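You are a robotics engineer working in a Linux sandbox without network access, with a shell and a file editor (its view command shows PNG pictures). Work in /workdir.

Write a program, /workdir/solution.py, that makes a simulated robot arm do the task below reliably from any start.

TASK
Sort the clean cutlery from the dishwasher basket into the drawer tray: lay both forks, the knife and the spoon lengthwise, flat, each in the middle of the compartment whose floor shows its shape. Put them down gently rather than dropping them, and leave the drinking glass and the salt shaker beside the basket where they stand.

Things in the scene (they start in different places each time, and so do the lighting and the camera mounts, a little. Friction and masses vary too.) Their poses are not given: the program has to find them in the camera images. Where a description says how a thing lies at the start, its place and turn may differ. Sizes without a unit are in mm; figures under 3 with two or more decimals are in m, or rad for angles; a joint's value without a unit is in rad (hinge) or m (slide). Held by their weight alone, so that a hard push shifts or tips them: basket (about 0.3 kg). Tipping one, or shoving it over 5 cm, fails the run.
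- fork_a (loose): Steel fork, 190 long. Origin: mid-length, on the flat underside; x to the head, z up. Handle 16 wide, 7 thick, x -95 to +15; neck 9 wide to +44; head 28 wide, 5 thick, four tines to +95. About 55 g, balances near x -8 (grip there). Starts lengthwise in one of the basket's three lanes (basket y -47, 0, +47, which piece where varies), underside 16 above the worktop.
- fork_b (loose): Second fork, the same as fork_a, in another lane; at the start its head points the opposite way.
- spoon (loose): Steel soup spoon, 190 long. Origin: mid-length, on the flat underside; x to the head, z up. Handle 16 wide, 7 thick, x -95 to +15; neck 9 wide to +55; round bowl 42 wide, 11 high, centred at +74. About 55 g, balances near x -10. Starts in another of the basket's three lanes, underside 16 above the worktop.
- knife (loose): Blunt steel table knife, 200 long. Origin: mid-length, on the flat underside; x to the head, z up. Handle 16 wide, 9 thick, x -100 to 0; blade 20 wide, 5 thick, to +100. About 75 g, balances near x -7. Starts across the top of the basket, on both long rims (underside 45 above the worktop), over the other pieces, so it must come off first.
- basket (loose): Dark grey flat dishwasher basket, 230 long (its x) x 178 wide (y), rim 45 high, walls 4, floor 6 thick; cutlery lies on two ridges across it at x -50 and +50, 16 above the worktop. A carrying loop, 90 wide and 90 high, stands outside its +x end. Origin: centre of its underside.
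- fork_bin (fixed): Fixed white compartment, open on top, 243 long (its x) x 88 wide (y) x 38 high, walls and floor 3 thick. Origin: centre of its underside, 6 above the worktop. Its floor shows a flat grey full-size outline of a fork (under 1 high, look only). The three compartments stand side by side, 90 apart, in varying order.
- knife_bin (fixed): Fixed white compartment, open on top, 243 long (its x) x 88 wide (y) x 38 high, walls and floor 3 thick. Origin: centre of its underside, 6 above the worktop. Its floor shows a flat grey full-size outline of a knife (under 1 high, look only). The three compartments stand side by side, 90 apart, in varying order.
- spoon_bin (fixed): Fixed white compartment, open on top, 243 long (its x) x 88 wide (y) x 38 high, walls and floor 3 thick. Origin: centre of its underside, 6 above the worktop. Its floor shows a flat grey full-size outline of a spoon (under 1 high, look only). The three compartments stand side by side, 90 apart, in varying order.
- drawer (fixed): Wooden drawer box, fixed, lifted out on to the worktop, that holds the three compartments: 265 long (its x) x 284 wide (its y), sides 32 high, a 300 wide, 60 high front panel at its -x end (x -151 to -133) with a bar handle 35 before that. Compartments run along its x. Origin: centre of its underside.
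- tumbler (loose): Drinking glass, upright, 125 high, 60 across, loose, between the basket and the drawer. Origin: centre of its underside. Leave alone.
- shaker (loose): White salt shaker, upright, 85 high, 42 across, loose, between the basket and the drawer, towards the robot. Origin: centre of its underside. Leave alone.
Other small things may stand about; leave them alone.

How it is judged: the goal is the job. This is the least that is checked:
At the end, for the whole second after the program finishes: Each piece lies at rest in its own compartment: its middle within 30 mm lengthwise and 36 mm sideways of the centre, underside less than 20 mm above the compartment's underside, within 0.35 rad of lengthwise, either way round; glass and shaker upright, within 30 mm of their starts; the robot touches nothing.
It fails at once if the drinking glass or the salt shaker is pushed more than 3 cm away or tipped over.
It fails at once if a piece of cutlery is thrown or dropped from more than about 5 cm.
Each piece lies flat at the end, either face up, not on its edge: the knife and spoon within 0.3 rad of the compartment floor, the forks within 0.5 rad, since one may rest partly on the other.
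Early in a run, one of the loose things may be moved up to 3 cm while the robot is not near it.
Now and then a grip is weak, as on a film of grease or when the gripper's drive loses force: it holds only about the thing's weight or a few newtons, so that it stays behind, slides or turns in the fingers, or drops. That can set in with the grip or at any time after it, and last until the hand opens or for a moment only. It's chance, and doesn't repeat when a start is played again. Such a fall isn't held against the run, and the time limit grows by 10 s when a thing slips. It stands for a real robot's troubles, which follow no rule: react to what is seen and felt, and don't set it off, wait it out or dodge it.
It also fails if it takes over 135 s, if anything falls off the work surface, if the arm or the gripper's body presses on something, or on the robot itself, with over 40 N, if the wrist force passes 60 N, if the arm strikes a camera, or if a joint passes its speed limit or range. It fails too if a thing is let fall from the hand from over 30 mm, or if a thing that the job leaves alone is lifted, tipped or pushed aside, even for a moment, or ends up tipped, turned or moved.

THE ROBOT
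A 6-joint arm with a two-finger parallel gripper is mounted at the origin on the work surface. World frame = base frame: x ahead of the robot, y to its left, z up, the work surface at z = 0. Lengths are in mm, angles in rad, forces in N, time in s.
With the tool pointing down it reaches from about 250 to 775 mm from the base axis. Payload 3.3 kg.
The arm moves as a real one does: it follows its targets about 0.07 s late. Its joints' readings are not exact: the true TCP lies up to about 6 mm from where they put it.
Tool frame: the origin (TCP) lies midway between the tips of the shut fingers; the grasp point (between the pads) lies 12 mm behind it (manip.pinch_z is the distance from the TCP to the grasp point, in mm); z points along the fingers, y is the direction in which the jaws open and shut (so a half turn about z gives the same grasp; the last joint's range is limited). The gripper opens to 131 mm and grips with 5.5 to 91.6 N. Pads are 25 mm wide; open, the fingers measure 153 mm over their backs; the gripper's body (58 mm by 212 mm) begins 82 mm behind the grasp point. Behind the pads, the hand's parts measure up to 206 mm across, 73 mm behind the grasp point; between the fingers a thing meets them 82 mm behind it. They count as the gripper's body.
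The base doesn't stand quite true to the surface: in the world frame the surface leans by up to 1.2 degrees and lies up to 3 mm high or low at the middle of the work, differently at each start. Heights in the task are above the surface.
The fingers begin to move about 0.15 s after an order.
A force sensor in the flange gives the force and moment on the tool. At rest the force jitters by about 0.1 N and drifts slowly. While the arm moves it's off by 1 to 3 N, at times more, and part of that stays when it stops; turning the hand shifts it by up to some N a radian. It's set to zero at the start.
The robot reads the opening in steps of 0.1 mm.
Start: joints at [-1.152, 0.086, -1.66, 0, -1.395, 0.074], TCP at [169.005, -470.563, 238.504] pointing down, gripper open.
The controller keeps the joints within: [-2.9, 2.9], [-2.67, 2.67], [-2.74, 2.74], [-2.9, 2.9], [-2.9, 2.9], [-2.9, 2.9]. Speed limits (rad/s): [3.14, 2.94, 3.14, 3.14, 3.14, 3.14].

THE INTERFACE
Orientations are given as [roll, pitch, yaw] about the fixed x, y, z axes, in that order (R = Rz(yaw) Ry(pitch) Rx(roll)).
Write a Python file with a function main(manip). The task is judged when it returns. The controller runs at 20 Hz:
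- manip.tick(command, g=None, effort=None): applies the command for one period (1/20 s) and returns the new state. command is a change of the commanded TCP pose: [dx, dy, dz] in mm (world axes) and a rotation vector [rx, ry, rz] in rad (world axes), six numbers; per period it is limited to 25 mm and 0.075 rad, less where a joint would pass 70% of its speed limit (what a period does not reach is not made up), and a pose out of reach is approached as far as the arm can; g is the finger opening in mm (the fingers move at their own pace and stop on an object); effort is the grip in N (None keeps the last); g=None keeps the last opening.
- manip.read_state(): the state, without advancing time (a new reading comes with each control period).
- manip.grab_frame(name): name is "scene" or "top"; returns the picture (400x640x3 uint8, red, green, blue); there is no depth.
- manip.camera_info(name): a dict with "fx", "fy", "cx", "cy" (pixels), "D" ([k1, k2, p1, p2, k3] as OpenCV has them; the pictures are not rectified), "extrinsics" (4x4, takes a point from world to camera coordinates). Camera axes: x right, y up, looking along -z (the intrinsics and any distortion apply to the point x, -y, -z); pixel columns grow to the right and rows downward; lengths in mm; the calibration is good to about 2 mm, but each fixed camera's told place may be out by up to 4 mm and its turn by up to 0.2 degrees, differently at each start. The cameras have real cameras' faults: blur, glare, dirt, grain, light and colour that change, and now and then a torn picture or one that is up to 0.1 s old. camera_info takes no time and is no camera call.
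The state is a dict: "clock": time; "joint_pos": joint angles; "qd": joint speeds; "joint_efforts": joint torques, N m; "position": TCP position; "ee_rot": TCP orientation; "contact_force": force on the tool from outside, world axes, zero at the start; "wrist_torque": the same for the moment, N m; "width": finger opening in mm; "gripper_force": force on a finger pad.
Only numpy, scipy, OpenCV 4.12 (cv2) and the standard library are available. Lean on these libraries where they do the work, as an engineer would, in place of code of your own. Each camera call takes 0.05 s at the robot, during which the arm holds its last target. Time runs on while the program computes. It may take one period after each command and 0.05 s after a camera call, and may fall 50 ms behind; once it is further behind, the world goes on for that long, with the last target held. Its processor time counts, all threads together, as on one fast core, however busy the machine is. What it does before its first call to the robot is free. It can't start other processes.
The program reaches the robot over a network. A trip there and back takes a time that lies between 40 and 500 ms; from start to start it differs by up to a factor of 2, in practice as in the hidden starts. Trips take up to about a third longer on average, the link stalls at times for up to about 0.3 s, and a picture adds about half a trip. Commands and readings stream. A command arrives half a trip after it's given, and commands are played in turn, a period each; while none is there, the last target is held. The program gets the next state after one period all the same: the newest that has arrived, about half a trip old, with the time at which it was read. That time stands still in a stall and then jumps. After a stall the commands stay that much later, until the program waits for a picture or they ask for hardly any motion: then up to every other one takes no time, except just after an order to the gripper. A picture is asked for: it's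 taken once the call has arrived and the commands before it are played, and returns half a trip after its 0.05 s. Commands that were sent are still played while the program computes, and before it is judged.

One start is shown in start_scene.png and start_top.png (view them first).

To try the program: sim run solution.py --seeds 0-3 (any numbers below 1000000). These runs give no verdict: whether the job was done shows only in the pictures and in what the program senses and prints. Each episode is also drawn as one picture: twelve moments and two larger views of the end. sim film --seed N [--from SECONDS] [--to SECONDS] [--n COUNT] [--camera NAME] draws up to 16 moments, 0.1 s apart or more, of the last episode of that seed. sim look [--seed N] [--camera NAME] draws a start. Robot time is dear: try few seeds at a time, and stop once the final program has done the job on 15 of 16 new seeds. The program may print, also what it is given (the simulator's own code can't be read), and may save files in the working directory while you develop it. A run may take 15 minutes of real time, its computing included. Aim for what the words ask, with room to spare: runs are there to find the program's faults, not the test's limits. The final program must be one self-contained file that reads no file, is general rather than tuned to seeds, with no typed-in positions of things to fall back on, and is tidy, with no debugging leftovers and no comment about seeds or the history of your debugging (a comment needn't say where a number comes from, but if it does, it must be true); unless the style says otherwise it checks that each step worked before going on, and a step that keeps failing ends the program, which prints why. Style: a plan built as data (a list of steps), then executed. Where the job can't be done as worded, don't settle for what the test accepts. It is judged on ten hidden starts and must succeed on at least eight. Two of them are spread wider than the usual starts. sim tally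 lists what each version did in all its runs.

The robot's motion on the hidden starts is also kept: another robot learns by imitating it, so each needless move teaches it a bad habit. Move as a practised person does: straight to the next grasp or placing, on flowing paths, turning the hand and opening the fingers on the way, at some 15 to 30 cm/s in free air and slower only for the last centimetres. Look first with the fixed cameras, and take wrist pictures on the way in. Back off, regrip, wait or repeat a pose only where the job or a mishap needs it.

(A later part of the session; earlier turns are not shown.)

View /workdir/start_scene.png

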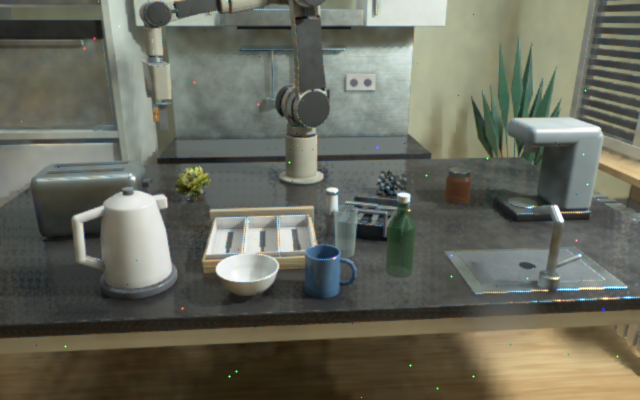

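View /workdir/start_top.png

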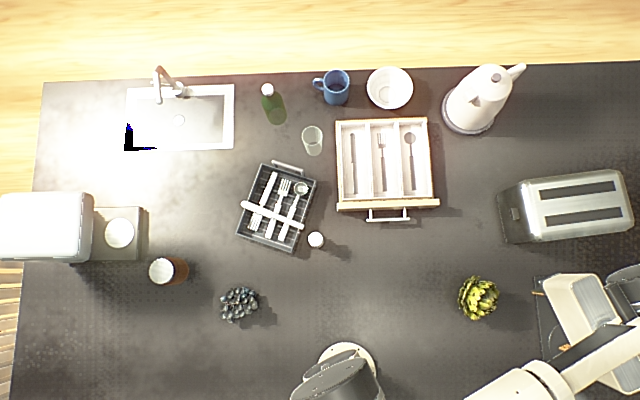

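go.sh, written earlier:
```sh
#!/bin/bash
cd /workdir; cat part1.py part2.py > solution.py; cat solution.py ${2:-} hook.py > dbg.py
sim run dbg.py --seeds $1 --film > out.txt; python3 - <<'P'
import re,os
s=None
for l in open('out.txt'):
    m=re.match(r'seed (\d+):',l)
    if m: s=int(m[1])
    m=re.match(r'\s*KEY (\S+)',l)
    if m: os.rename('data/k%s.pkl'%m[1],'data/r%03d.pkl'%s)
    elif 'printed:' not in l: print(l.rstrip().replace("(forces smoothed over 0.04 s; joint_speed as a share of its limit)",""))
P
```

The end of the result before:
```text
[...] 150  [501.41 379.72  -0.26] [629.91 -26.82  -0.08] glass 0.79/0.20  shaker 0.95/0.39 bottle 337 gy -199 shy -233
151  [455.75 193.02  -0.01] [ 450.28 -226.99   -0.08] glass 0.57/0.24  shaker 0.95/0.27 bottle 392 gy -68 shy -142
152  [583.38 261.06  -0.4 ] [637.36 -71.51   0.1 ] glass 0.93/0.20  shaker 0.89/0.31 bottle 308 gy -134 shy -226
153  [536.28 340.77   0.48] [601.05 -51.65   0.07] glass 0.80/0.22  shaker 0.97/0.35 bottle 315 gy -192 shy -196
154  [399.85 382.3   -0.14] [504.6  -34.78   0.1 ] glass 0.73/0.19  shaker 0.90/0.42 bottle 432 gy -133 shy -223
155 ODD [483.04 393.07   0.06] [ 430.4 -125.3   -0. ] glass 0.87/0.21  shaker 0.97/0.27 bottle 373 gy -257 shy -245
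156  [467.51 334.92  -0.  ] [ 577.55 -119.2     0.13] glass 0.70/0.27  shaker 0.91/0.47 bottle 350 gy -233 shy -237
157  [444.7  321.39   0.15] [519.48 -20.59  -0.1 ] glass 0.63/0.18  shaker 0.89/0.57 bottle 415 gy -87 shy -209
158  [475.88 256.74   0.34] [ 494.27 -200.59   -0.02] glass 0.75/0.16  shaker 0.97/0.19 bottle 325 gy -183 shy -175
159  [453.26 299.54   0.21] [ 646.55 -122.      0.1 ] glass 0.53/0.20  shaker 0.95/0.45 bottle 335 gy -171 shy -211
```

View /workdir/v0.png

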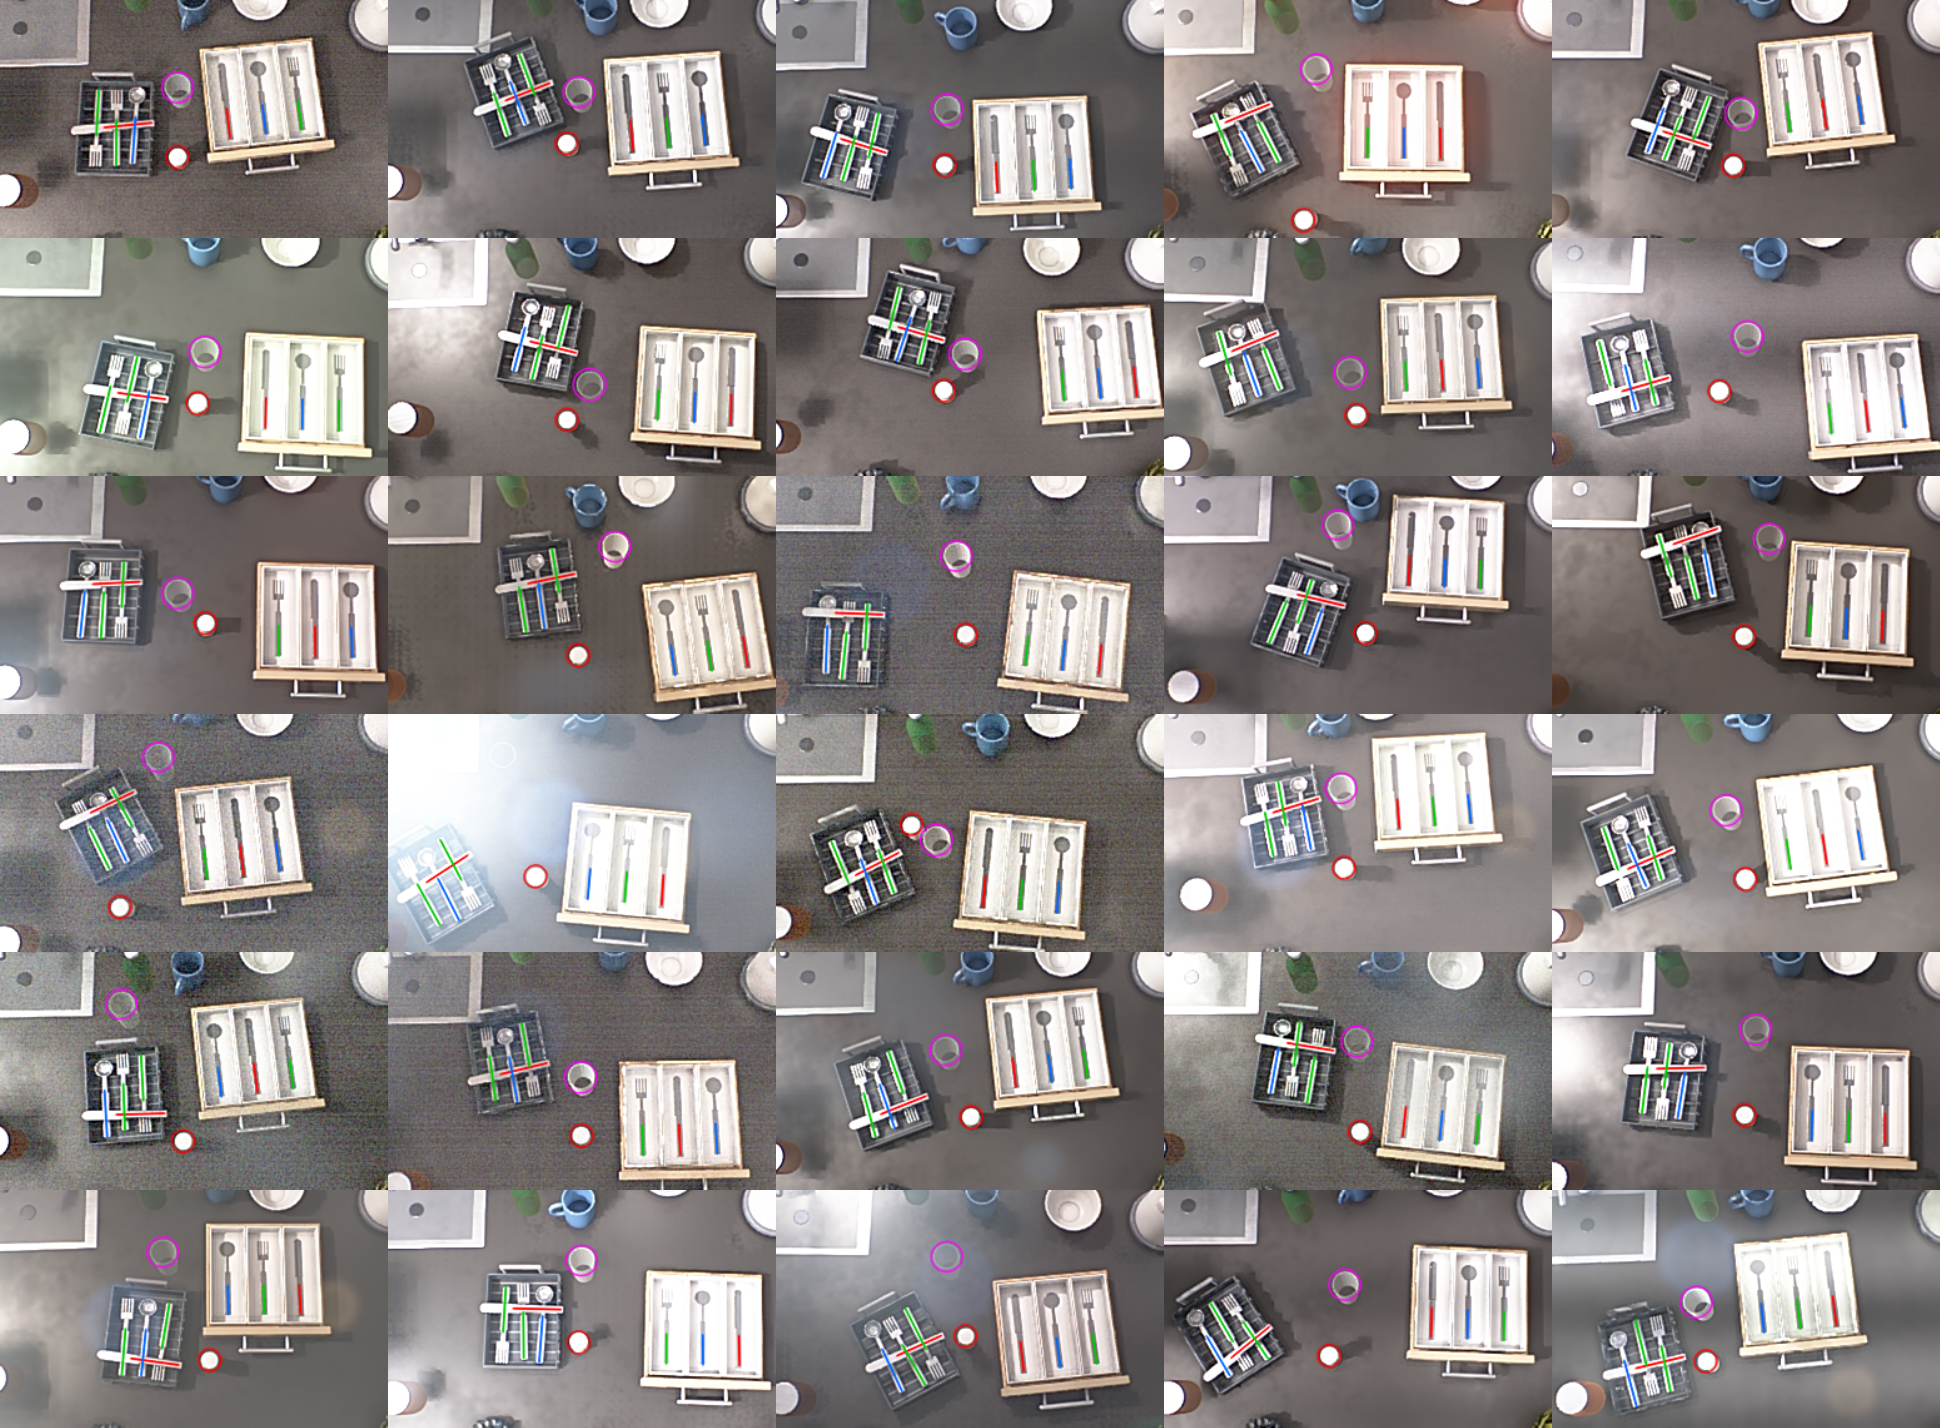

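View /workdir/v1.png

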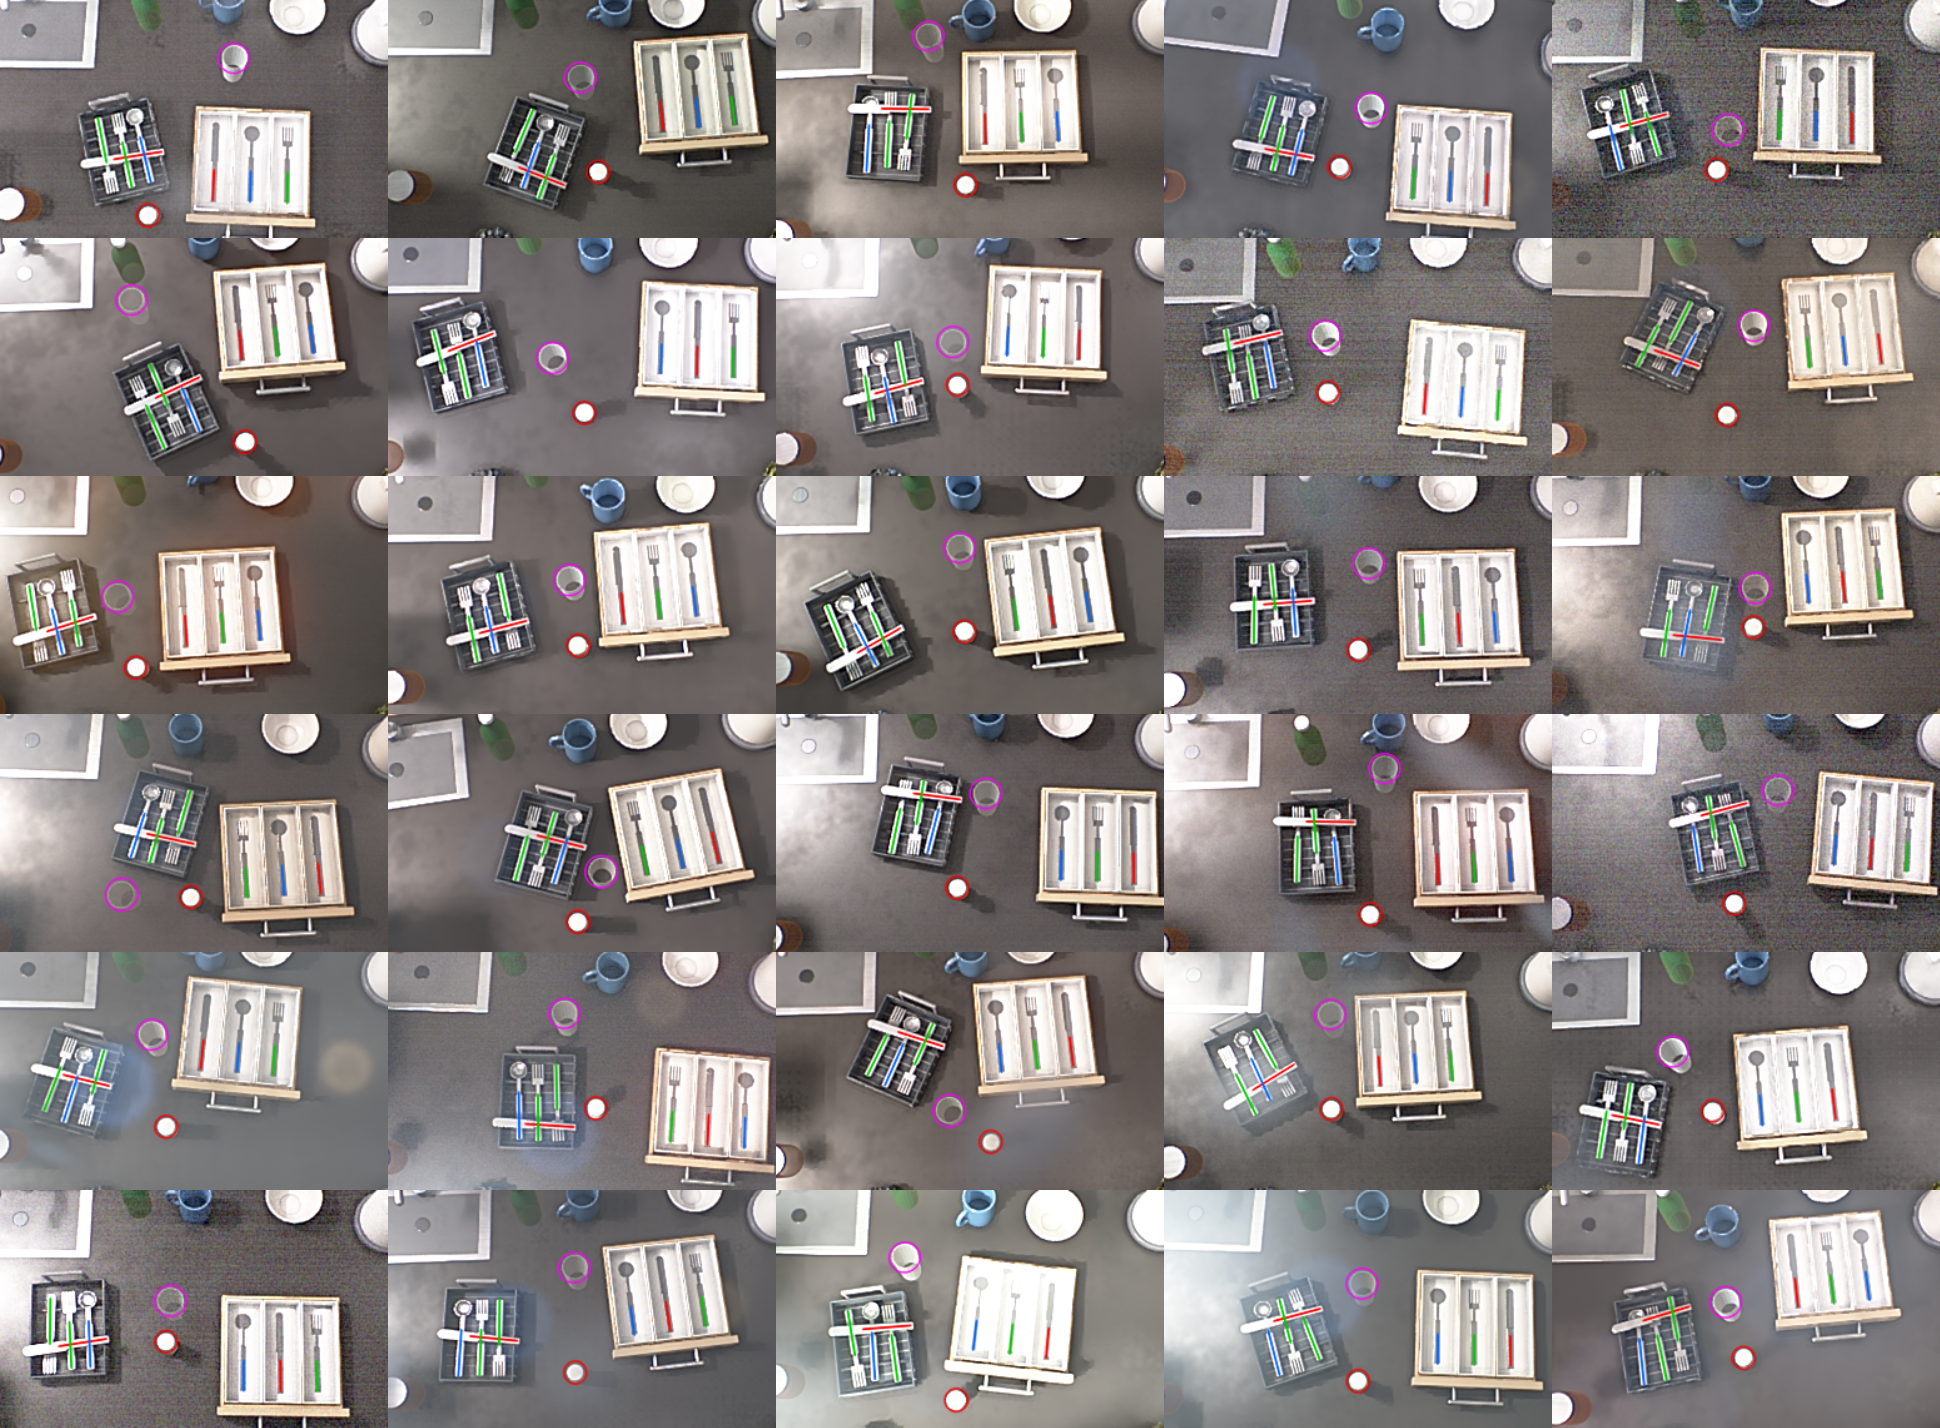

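```bash
cd /workdir && cat part1.py
```

```bash
cd /workdir && sed -n 1,400p part2.py
```

```bash
cd /workdir && sed -n 401,900p part2.py; cat t15.py; cat hook.py go.sh
```

```text
"""Sort the cutlery from the dishwasher basket into the drawer tray.

Things are found by fitting models of them to the top camera's pictures. Pictures are taken
while the fingers shut or open; the hand seen in them ties the camera to the arm, and light
touches on the floors give the height of the worktop. Lengths are in mm, angles in rad.

Poses of things are (x, y, yaw) as the camera sees them, with heights above the worktop.
"""
import itertools
from collections import deque, namedtuple
from dataclasses import dataclass, replace

import cv2
import numpy as np
from scipy.optimize import minimize
from scipy.spatial.transform import Rotation, Slerp

cv2.setNumThreads(1)

# ---------------------------------------------------------------- dimensions

Kind = namedtuple("Kind", "half thick balance handle_end")
KINDS = {"knife": Kind(100, 9, -7, 0), "fork": Kind(95, 7, -8, 15), "spoon": Kind(95, 7, -10, 15)}
HANDLE_WIDTH = 16
LANES = (-47, 0, 47)
BASKET_HALF, BASKET_FLOOR, RIDGE_TOP, BASKET_RIM = (115, 89), 6, 16, 45
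LOOP_X, LOOP_TOP = 122, 90
DRAWER_HALF, BIN_SLOTS, BIN_INNER, BIN_FLOOR, BIN_RIM = (132.5, 142), (-90, 0, 90), (118.5, 41), 9, 44
GLASS_RADIUS, GLASS_TOP = 30, 125
SHAKER_RADIUS, SHAKER_TOP = 21, 85

PAD_HALF, FINGER_THICK = 12.5, 11
BODY_HALF, BODY_FROM, BODY_TO = (29, 106), 93.5, 205      # distances behind the TCP
CARRIAGE_FROM, CARRIAGE_THICK = 84.5, 38
SHOULDER_Z, UPPER_ARM, FOREARM, WRIST_TO_TCP = 278, 392, 472, 348
WORK_CENTRE, WORK_HALF = (500, 80), (360, 580)            # the part of the worktop searched


class StepFailed(Exception):
    """A step did not do what it should."""


# ---------------------------------------------------------------- geometry

def wrap(angle):
    return (angle + np.pi) % (2 * np.pi) - np.pi


def to_world(pose, points):
    """Points given in a thing's frame, in the world; heights are kept."""
    c, s = np.cos(pose[2]), np.sin(pose[2])
    out = np.array(points, float)
    out[..., :2] = out[..., :2] @ [[c, s], [-s, c]] + pose[:2]
    return out


def to_local(pose, points):
    c, s = np.cos(pose[2]), np.sin(pose[2])
    out = np.array(points, float)
    out[..., :2] = (out[..., :2] - pose[:2]) @ [[c, -s], [s, c]]
    return out


def within(pose, half, points, margin=0):
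    """Which points lie over the rectangle of the given half sizes."""
    return (np.abs(to_local(pose, points)[..., :2]) < np.add(half, margin)).all(-1)


def lattice(xs, ys, zs):
    return np.stack(np.meshgrid(xs, ys, zs, indexing="ij"), -1).reshape(-1, 3).astype(float)


def span(low, high, step):
    return np.linspace(low, high, int(round((high - low) / step)) + 1)


def silhouette(kind, x, y, grow=0):
    """How fully a piece covers the points (x, y) of its own frame, from 0 to 1."""
    def bar(x0, x1, width):
        return (x > x0 - grow) & (x < x1 + grow) & (np.abs(y) < width / 2 + grow)

    def disc(x0, radius):
        return np.hypot(x - x0, y) < radius + grow

    if kind == "knife":
        return 1.0 * (bar(-100, 0.5, 16) | bar(0, 90, 20) | disc(90, 10))
    if kind == "spoon":
        return 1.0 * (bar(-95, 15, 16) | bar(14, 55, 9) | disc(74, 21))
    return np.maximum(bar(-95, 15, 16) | bar(14, 45, 9) | bar(44, 58, 28), 0.65 * bar(57, 95, 28))


# ---------------------------------------------------------------- pictures

class Pattern:
    """How a flat thing looks from above: as a template, and as points with a brightness each."""

    def __init__(self, paint, half, cell, band=None):
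        x, y = np.meshgrid(*(span(-h, h, 1) for h in half), indexing="ij")
        fine = cv2.GaussianBlur(paint(x, y).astype(np.float32), (0, 0), 1.8)
        self.cell = cell
        self.reach = np.hypot(*half)
        self.template = np.ascontiguousarray(fine[::cell, ::cell])
        self.origin = np.array(half) / cell
        keep = (np.ones_like(x) if band is None else band(x, y))[::2, ::2] > 0
        self.points = np.stack([x, y, 0 * x], -1)[::2, ::2][keep]
        self.values = fine[::2, ::2][keep]


def piece_pattern(kind):
    return Pattern(lambda x, y: silhouette(kind, x, y), (111, 27), 3,
                   lambda x, y: silhouette(kind, x, y, 8))


def piece_edges(kind):
    """Pairs of points just inside and just outside a piece's outline."""
    x, y = np.meshgrid(span(-111, 111, 1), span(-27, 27, 1), indexing="ij")
    shape = (silhouette(kind, x, y, 0.5) > 0).astype(np.uint8)
    cols, rows = cv2.findContours(shape, cv2.RETR_EXTERNAL, cv2.CHAIN_APPROX_NONE)[0][0][::2, 0].T
    inwards = np.stack([*np.gradient(cv2.GaussianBlur(shape.astype(np.float32), (0, 0), 2)), 0 * x], -1)[rows, cols]
    inwards *= 2.5 / np.linalg.norm(inwards, axis=1, keepdims=True)
    edge = np.stack([x, y, 0 * x], -1)[rows, cols]
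    counts = np.where(np.abs(inwards[:, 0]) > 1.7, 4, 1)        # the short ends count for more
    return np.stack([edge + inwards, edge - inwards]).repeat(counts, axis=1)


def paint_drawer(x, y):
    box = (np.abs(x) < DRAWER_HALF[0]) & (np.abs(y) < DRAWER_HALF[1])
    panel = (x > -151) & (x < -132) & (np.abs(y) < 150)
    return 1.0 * (box | panel)


def paint_full_basket(x, y):
    inside = (np.abs(x) < BASKET_HALF[0]) & (np.abs(y) < BASKET_HALF[1])
    lanes = sum(np.abs(y - lane) < 9 for lane in LANES) * np.clip((110 - np.abs(x)) / 30, 0, 1)
    return np.where(inside, lanes, 0.3)


PIECE_PATTERNS = {kind: piece_pattern(kind) for kind in KINDS}
PIECE_EDGES = {kind: piece_edges(kind) for kind in KINDS}
DRAWER_PATTERN = Pattern(paint_drawer, (174, 174), 6)
BASKET_PATTERN = Pattern(paint_full_basket, (132, 108), 4)


def basket_edges():
    """Points on the basket's rim and loop, and the steps from them to the darker sides."""
    hx, hy = BASKET_HALF[0] - 2, BASKET_HALF[1] - 2
    along = lattice(span(-hx, hx, 4), [-hy, hy], [BASKET_RIM])
    across = np.vstack([lattice([-hx, hx], span(-hy, hy, 4), [BASKET_RIM]),
                        lattice([LOOP_X], span(-42, 42, 2), [LOOP_TOP])])
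    steps = np.vstack([np.tile([0, 5, 0], (len(along), 1)), np.tile([6, 0, 0], (len(across), 1))])
    return np.vstack([along, across]), steps


def body_rim():
    """Points along the light rim of the gripper body's top face, and the outward normals there."""
    hx, hy, radius = 16.5, 93.5, 10
    sides = lattice([-hx, hx], span(-hy, hy, 3), [0])
    ends = lattice(span(-hx, hx, 1.5), [-hy, hy], [0])
    angles = span(0.1, 2 * np.pi - 0.1, 0.16)
    round_off = np.c_[np.cos(angles), np.sin(angles), 0 * angles]
    normals = np.vstack([np.sign(sides) * [1, 0, 0], np.sign(ends) * [0, 1, 0], round_off])
    return np.vstack([sides, ends, np.sign(round_off) * [hx, hy, 0]]) + radius * normals, normals


BASKET_EDGES = basket_edges()
BODY_RIM = body_rim()


class Camera:
    def __init__(self, info):
        extrinsics = np.asarray(info["extrinsics"], float)
        self.rot, self.shift = extrinsics[:3, :3], extrinsics[:3, 3]
        self.position = -self.rot.T @ self.shift
        self.focal = np.array([info["fx"], info["fy"]])
        self.centre = np.array([info["cx"], info["cy"]])
        self.distortion = np.asarray(info["D"], float)

    def project(self, points):
        p = points @ self.rot.T + self.shift
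        x, y = -p[..., 0] / p[..., 2], p[..., 1] / p[..., 2]
        k1, k2, p1, p2, k3 = self.distortion
        r = np.minimum(x * x + y * y, 1.2)
        radial = 1 + r * (k1 + r * (k2 + r * k3))
        u = x * radial + 2 * p1 * x * y + p2 * (r + 2 * x * x)
        v = y * radial + p1 * (r + 2 * y * y) + 2 * p2 * x * y
        return (np.stack([u, v], -1) * self.focal + self.centre).astype(np.float32)

    def along_ray(self, xy, z_from, z_to):
        """Where a point seen at height z_from would be if it were at height z_to."""
        eye = self.position
        return eye[:2] + (xy - eye[:2]) * (eye[2] - z_to) / (eye[2] - z_from)

    def mask(self, solids):
        """The pixels covered by convex solids, each given by points that span it."""
        out = np.zeros((400, 640), np.uint8)
        for solid in solids:
            cv2.fillConvexPoly(out, cv2.convexHull(self.project(solid).round().astype(np.int32)), 1)
        return cv2.dilate(out, np.ones((3, 3), np.uint8))


def arm_solids(state):
    """The arm and the hand at a reading, as two lists of convex solids."""
    q, tcp = state["joint_pos"], state["position"]
    tool = Rotation.from_euler("xyz", state["ee_rot"]).as_matrix()
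    out = np.array([np.cos(q[0]), np.sin(q[0]), 0])
    left, up = np.array([-out[1], out[0], 0]), np.array([0, 0, 1.0])
    shoulder = SHOULDER_Z * up
    elbow = shoulder + UPPER_ARM * (np.sin(q[1]) * out + np.cos(q[1]) * up)
    wrist = tcp - WRIST_TO_TCP * tool[:, 2]
    ball = lattice(*[(-1, 0, 1)] * 3)
    ball /= np.maximum(np.linalg.norm(ball, axis=1, keepdims=True), 1)

    def link(a, ra, b, rb):
        return np.vstack([a + ra * ball, b + rb * ball])

    def block(hx, hy, z0, z1):
        return lattice([-hx, hx], [-hy, hy], [-z0, -z1]) @ tool.T + tcp

    bearing = wrist + 55 * left
    cuff = elbow + 0.62 * (wrist + 37 * left - elbow)
    arm = [link(shoulder, 110, elbow, 100), link(elbow, 60, cuff, 50), link(cuff, 32, bearing, 28),
           link(wrist, 42, wrist + 95 * left, 46), link(wrist, 30, tcp - 215 * tool[:, 2], 28)]
    jaw = state["width"] / 2
    hand = [block(BODY_HALF[0] + 5, BODY_HALF[1] + 5, BODY_FROM, BODY_TO),
            block(PAD_HALF + 6, jaw + FINGER_THICK + 6, 0, BODY_FROM),
            block(PAD_HALF + 6, jaw + CARRIAGE_THICK + 6, CARRIAGE_FROM, BODY_FROM)]
    return arm, hand


class View:
    """One picture from above, and the parts of it that the robot hides."""

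    def __init__(self, camera, picture, state):
        self.camera, self.state = camera, state
        self.rgb = picture.astype(np.float32)
        self.grey = cv2.GaussianBlur(self.rgb.mean(2), (0, 0), 0.6)
        arm, hand = arm_solids(state)
        self.behind_arm = camera.mask(arm)
        self.hidden = self.behind_arm | camera.mask(hand)

    def sample(self, layer, points):
        uv = self.camera.project(points)
        values = cv2.remap(layer, uv if uv.ndim == 3 else uv[None], None, cv2.INTER_LINEAR,
                           borderMode=cv2.BORDER_REPLICATE)
        return values if uv.ndim == 3 else values[0]

    def sees(self, points):
        return self.sample(self.hidden, points) == 0

    def plan(self, layer, centre, half, z, cell):
        """A layer redrawn to scale on the plane at height z, with each cell's place."""
        n = np.ceil(np.asarray(half) / cell).astype(int)
        xs, ys = (centre[i] + cell * np.arange(-n[i], n[i] + 1) for i in (0, 1))
        places = lattice(xs, ys, [z]).reshape(len(xs), len(ys), 3)
        return self.sample(layer, places), places

    def relief(self, layer, blank=None):
        """A layer less its local mean, and zero wherever it is hidden or blanked."""
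        seen = 1.0 - (self.hidden if blank is None else self.hidden | blank).astype(np.float32)
        mean = cv2.blur(layer * seen, (21, 21)) / np.maximum(cv2.blur(seen, (21, 21)), 1e-3)
        return (layer - mean) * seen

    def sweep(self, layer, pattern, z, centre, half, yaws, count=1):
        """The best few rough poses of a pattern whose middle is within half of the centre."""
        cell = pattern.cell
        image, places = self.plan(layer, centre, np.add(half, pattern.reach), z, cell)
        middle = (np.array(image.shape) - 1) / 2
        found = []
        for yaw in yaws:
            c, s = np.cos(yaw), np.sin(yaw)
            n = np.ceil(np.abs([[c, s], [s, c]]) @ half / cell).astype(int)
            turn = np.array([[c, s], [-s, c]])              # acts on (column, row)
            shift = middle[::-1] - turn @ (n + pattern.origin)[::-1]
            size = 2 * n + pattern.template.shape
            turned = cv2.warpAffine(image, np.c_[turn, shift], (int(size[1]), int(size[0])),
                                    flags=cv2.INTER_LINEAR | cv2.WARP_INVERSE_MAP)
            scores = cv2.matchTemplate(turned + 1e-2 * (np.arange(size[1], dtype=np.float32) % 2),
                                       pattern.template, cv2.TM_CCOEFF_NORMED)
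            for _ in range(count):
                _, best, _, (col, row) = cv2.minMaxLoc(scores)
                xy = to_world([*centre[:2], yaw], (np.array([row, col]) - n) * cell)
                found.append((best, np.array([*xy, yaw])))
                cv2.circle(scores, (col, row), 8, -1, -1)
        picked = []
        for best, pose in sorted(found, key=lambda f: -f[0]):
            if all(np.hypot(*(pose - p)[:2]) > 20 or abs(wrap(pose[2] - p[2])) > 0.3 for p in picked):
                picked.append(pose)
            if len(picked) == count:
                break
        return picked

    def fit(self, layer, points, values, pose, blank=None):
        """Refine a pose; returns it, the correlation, and the share of the points in sight."""
        hidden = self.hidden if blank is None else self.hidden | blank
        seen = self.sample(hidden, to_world(pose, points)) == 0
        if seen.mean() < 0.15:
            return pose, 0.0, seen.mean()
        points, values = points[seen], values[seen] - values[seen].mean()
        values = values / np.linalg.norm(values)

        def correlation(p):
            got = self.sample(layer, to_world(p, points))
            return float(values @ got) / (got.std() * np.sqrt(len(got)) + 1e-3)

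        return (*climb(correlation, pose), seen.mean())

    def fit_piece(self, layer, kind, pose, z, blank=None):
        pattern = PIECE_PATTERNS[kind]
        return self.fit(layer, pattern.points + [0, 0, z], pattern.values, pose, blank)


def climb(score, start, steps=(2.5, 2.5, 0.025)):
    """The nearest maximum of a score, and its value."""
    steps = np.array(steps)
    simplex = np.vstack([np.zeros(len(steps)), np.eye(len(steps))])
    best = minimize(lambda u: -score(start + u * steps), simplex[0], method="Nelder-Mead",
                    options=dict(initial_simplex=simplex, xatol=0.06, fatol=np.inf, maxfev=120))
    return start + best.x * steps, -best.fun


# ---------------------------------------------------------------- finding things

@dataclass(eq=False)
class Piece:
    kind: str
    pose: np.ndarray
    z: float                    # underside at mid-length
    slope: float = 0.0          # rise towards the head
    state: str = "waiting"      # waiting, held, lost or placed
    fallen: bool = False        # its pose is known less exactly than at the start

    @property
    def top(self):
        return self.z + KINDS[self.kind].thick - 1

    def frame(self):
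        return Rotation.from_euler("ZY", [self.pose[2], -self.slope])

    def solids(self):
        """Its handle and its head as convex solids, a little oversize."""
        half = KINDS[self.kind].half + 2
        neck, head = {"knife": (0, 12), "fork": (42, 16), "spoon": (51, 23)}[self.kind]
        return [to_world(self.pose, lattice(xs, [-w, w], [self.top]))
                for xs, w in (([-half, neck], 10), ([neck, half], head))]

    def cloud(self):
        points = lattice(span(-100, 100, 4), span(-19.5, 19.5, 3), [0])
        points = points[silhouette(self.kind, points[:, 0], points[:, 1]) > 0]
        points[:, 2] = self.top + 1 + points[:, 0] * np.tan(self.slope)
        return to_world(self.pose, points)


def find_drawer(view):
    """The drawer's pose, and for each kind the sideways place of its compartment."""
    pose, = view.sweep(view.grey, DRAWER_PATTERN, 38, WORK_CENTRE, np.subtract(WORK_HALF, 130),
                       span(-0.9, 0.9, 0.06))
    pose, score, _ = view.fit(view.grey, DRAWER_PATTERN.points[::7] + [0, 0, 38],
                              DRAWER_PATTERN.values[::7], pose)
    if score < 0.6:
        raise StepFailed("the drawer is not in sight")
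    dark = -view.relief(view.grey)
    fits = {}
    for slot, kind in itertools.product(BIN_SLOTS, KINDS):
        middle = to_world(pose, [0, slot])
        fits[slot, kind] = max((view.fit_piece(dark, kind, np.array([*middle, pose[2] + turn]), BIN_FLOOR)
                                for turn in (0, np.pi)), key=lambda f: f[1])
    ranked = sorted(((sum(fits[pair][1] for pair in zip(BIN_SLOTS, order)), order)
                     for order in itertools.permutations(KINDS)), reverse=True)
    (best, order), (second, _) = ranked[:2]
    if best < 1.2 or best - second < 0.06:
        raise StepFailed("the outlines in the compartments cannot be told apart")
    points, values = [], []
    for slot, kind in zip(BIN_SLOTS, order):
        turn = 0 if np.cos(fits[slot, kind][0][2] - pose[2]) > 0 else np.pi
        points.append(to_world([0, slot, turn], PIECE_PATTERNS[kind].points + [0, 0, BIN_FLOOR]))
        values.append(PIECE_PATTERNS[kind].values)
    pose, _, _ = view.fit(dark, np.vstack(points), np.concatenate(values), pose)
    return pose, dict(zip(order, BIN_SLOTS))


def fit_basket(view, pose, pieces, reach):
    """The basket's pose by its rim and loop, within reach of a guess, and how clearly they show."""
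    blank = view.hidden | view.camera.mask([s for p in pieces for s in p.solids()])
    clear = 1.0 - blank.astype(np.float32)
    points, steps = BASKET_EDGES
    triples = np.stack([points, points - steps, points + steps])

    def brightness(poses):
        world = np.hstack([to_world(p, triples) for p in poses])
        on, one, other = view.sample(view.grey, world)
        ridge = np.tanh((on - (one + other) / 2) / 25) * view.sample(clear, world).min(0)
        return ridge.reshape(len(poses), -1).mean(1)

    for axis in (1, 0, 1):
        turns = span(-0.15, 0.15, 0.05) if reach and axis else [0]
        guesses = [np.array([*to_world(pose, np.eye(2)[axis] * shift), pose[2] + turn])
                   for shift in span(-reach, reach, 4) for turn in turns]
        pose = guesses[int(np.argmax(brightness(guesses)))]
    return climb(lambda p: brightness([p])[0], pose)


def find_cutlery(view):
    """The basket's pose and the four pieces as they lie at the start, the knife first."""
    bright = view.relief(view.grey)
    basket, = view.sweep(bright, BASKET_PATTERN, 22, WORK_CENTRE, np.subtract(WORK_HALF, 100),
                         span(-1.54, 1.54, 0.07))
    across = basket[2] + np.pi / 2 + span(-0.4, 0.4, 0.05)
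    z = BASKET_RIM + 7
    starts = [view.sweep(bright, PIECE_PATTERNS["knife"], z, basket, (90, 90), across + turn)[0]
              for turn in (0, np.pi)]
    pose, score, _ = max((view.fit_piece(bright, "knife", p, z) for p in starts), key=lambda f: f[1])
    if score < 0.45:
        raise StepFailed("the knife is not in sight")
    knife = Piece("knife", pose, BASKET_RIM)

    blank = view.camera.mask(knife.solids())
    bright = view.relief(view.grey, blank)
    z = RIDGE_TOP + 6
    fits = {}
    for lane, kind in itertools.product(LANES, ("fork", "spoon")):
        middle = to_world(basket, [0, lane])
        tries = []
        for turn in (0, np.pi):
            guesses = [np.array([*to_world([*middle, basket[2]], [d, 0]), basket[2] + turn])
                       for d in (-16, 0, 16)]
            start = max((view.sweep(bright, PIECE_PATTERNS[kind], z, g, (9, 9),
                                    g[2] + span(-0.08, 0.08, 0.04))[0] for g in guesses),
                        key=lambda p: piece_match(view, bright, kind, p, z))
            tries.append(view.fit_piece(bright, kind, start, z, blank))
        fits[lane, kind] = max(tries, key=lambda f: f[1])
    spoon_lane = max(LANES, key=lambda lane: fits[lane, "spoon"][1] - fits[lane, "fork"][1])
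    pieces = [knife]
    for lane in sorted(LANES, key=lambda lane: lane != spoon_lane):
        kind = "spoon" if lane == spoon_lane else "fork"
        pose, score, _ = fits[lane, kind]
        if score < 0.45:
            raise StepFailed(f"a {kind} is not in sight")
        pieces.append(Piece(kind, pose, RIDGE_TOP))
    basket, _ = max((fit_basket(view, basket + [0, 0, turn], pieces, 20) for turn in (0, np.pi)),
                    key=lambda f: f[1])
    return basket, pieces


def piece_match(view, layer, kind, pose, z):
    pattern = PIECE_PATTERNS[kind]
    got = view.sample(layer, to_world(pose, pattern.points + [0, 0, z]))
    return float(got @ (pattern.values - pattern.values.mean()))


def find_round(view, thing, centre, half, allowed):
    """Place and score of the glass, by its bright rim, or the shaker, by its white top."""
    cell = 2
    z = GLASS_TOP if thing == "glass" else SHAKER_TOP
    n = 20
    image, places = view.plan(view.grey, centre, np.add(half, n * cell), z, cell)
    seen = view.sample(view.hidden, places) == 0
    rows, cols = np.subtract(image.shape, 2 * n)

    def ring(source, radius, angle):
        i, j = (n + int(round(radius * f(angle) / cell)) for f in (np.cos, np.sin))
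        return source[i:i + rows, j:j + cols]

    score = np.zeros((rows, cols), np.float32)
    angles = np.arange(32) * np.pi / 16
    for a in angles:
        if thing == "glass":
            rim = ring(image, GLASS_RADIUS - 1.5, a)
            step = np.minimum(rim - ring(image, GLASS_RADIUS + 4, a),
                              rim - ring(image, GLASS_RADIUS - 7, a) + 4) / 14
        else:
            inner = np.minimum(ring(image, SHAKER_RADIUS - 5, a), ring(image, 6, a))
            step = (inner - ring(image, SHAKER_RADIUS + 3, a)) / 70
        score += np.tanh(step) * ring(seen, GLASS_RADIUS, a) / len(angles)
    places = places[n:-n, n:-n]
    score[~allowed(places)] = -1
    best = np.unravel_index(np.argmax(score), score.shape)
    return places[best][:2], float(score[best])


def find_hand(view, tcp):
    """How far the hand is seen from where the arm puts it (x, y), or None if that is unclear.

    The top of the gripper's body is a grey plate inside a brighter, yellower rim.
    """
    tool = Rotation.from_euler("xyz", view.state["ee_rot"]).as_matrix()
    rim, normals = (p @ tool.T for p in BODY_RIM)
    rim += tcp - BODY_TO * tool[:, 2]
    seen = view.sample(view.behind_arm, rim) == 0
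    rim, normals = rim[seen], normals[seen]
    on_end = np.abs(normals @ tool[:, 1]) > 0.7
    if min(on_end.sum(), (~on_end).sum()) < 18:
        return None
    yellow = cv2.GaussianBlur(view.rgb @ np.float32([1, 1, -2]), (0, 0), 0.7)

    def likeness(shifts):
        def at(layer, outwards):
            return view.sample(layer, rim + outwards * normals + shifts[:, None])
        on = at(view.grey, 0)
        return (np.tanh((on - at(view.grey, 5.5)) / 70) + np.tanh((on - at(view.grey, -5)) / 30)
                + np.tanh((at(yellow, 1) - at(yellow, -6)) / 20)) / 3

    grid = lattice(span(-16, 16, 2), span(-16, 16, 2), [0])
    shift, _ = climb(lambda s: likeness(np.array([[*s, 0]])).mean(),
                     grid[np.argmax(likeness(grid).mean(1)), :2], (1, 1))
    match = likeness(np.array([[*shift, 0]]))[0]
    if min(match[on_end].mean(), match[~on_end].mean()) < 0.3 or np.abs(shift).max() > 16:
        return None
    return shift
```

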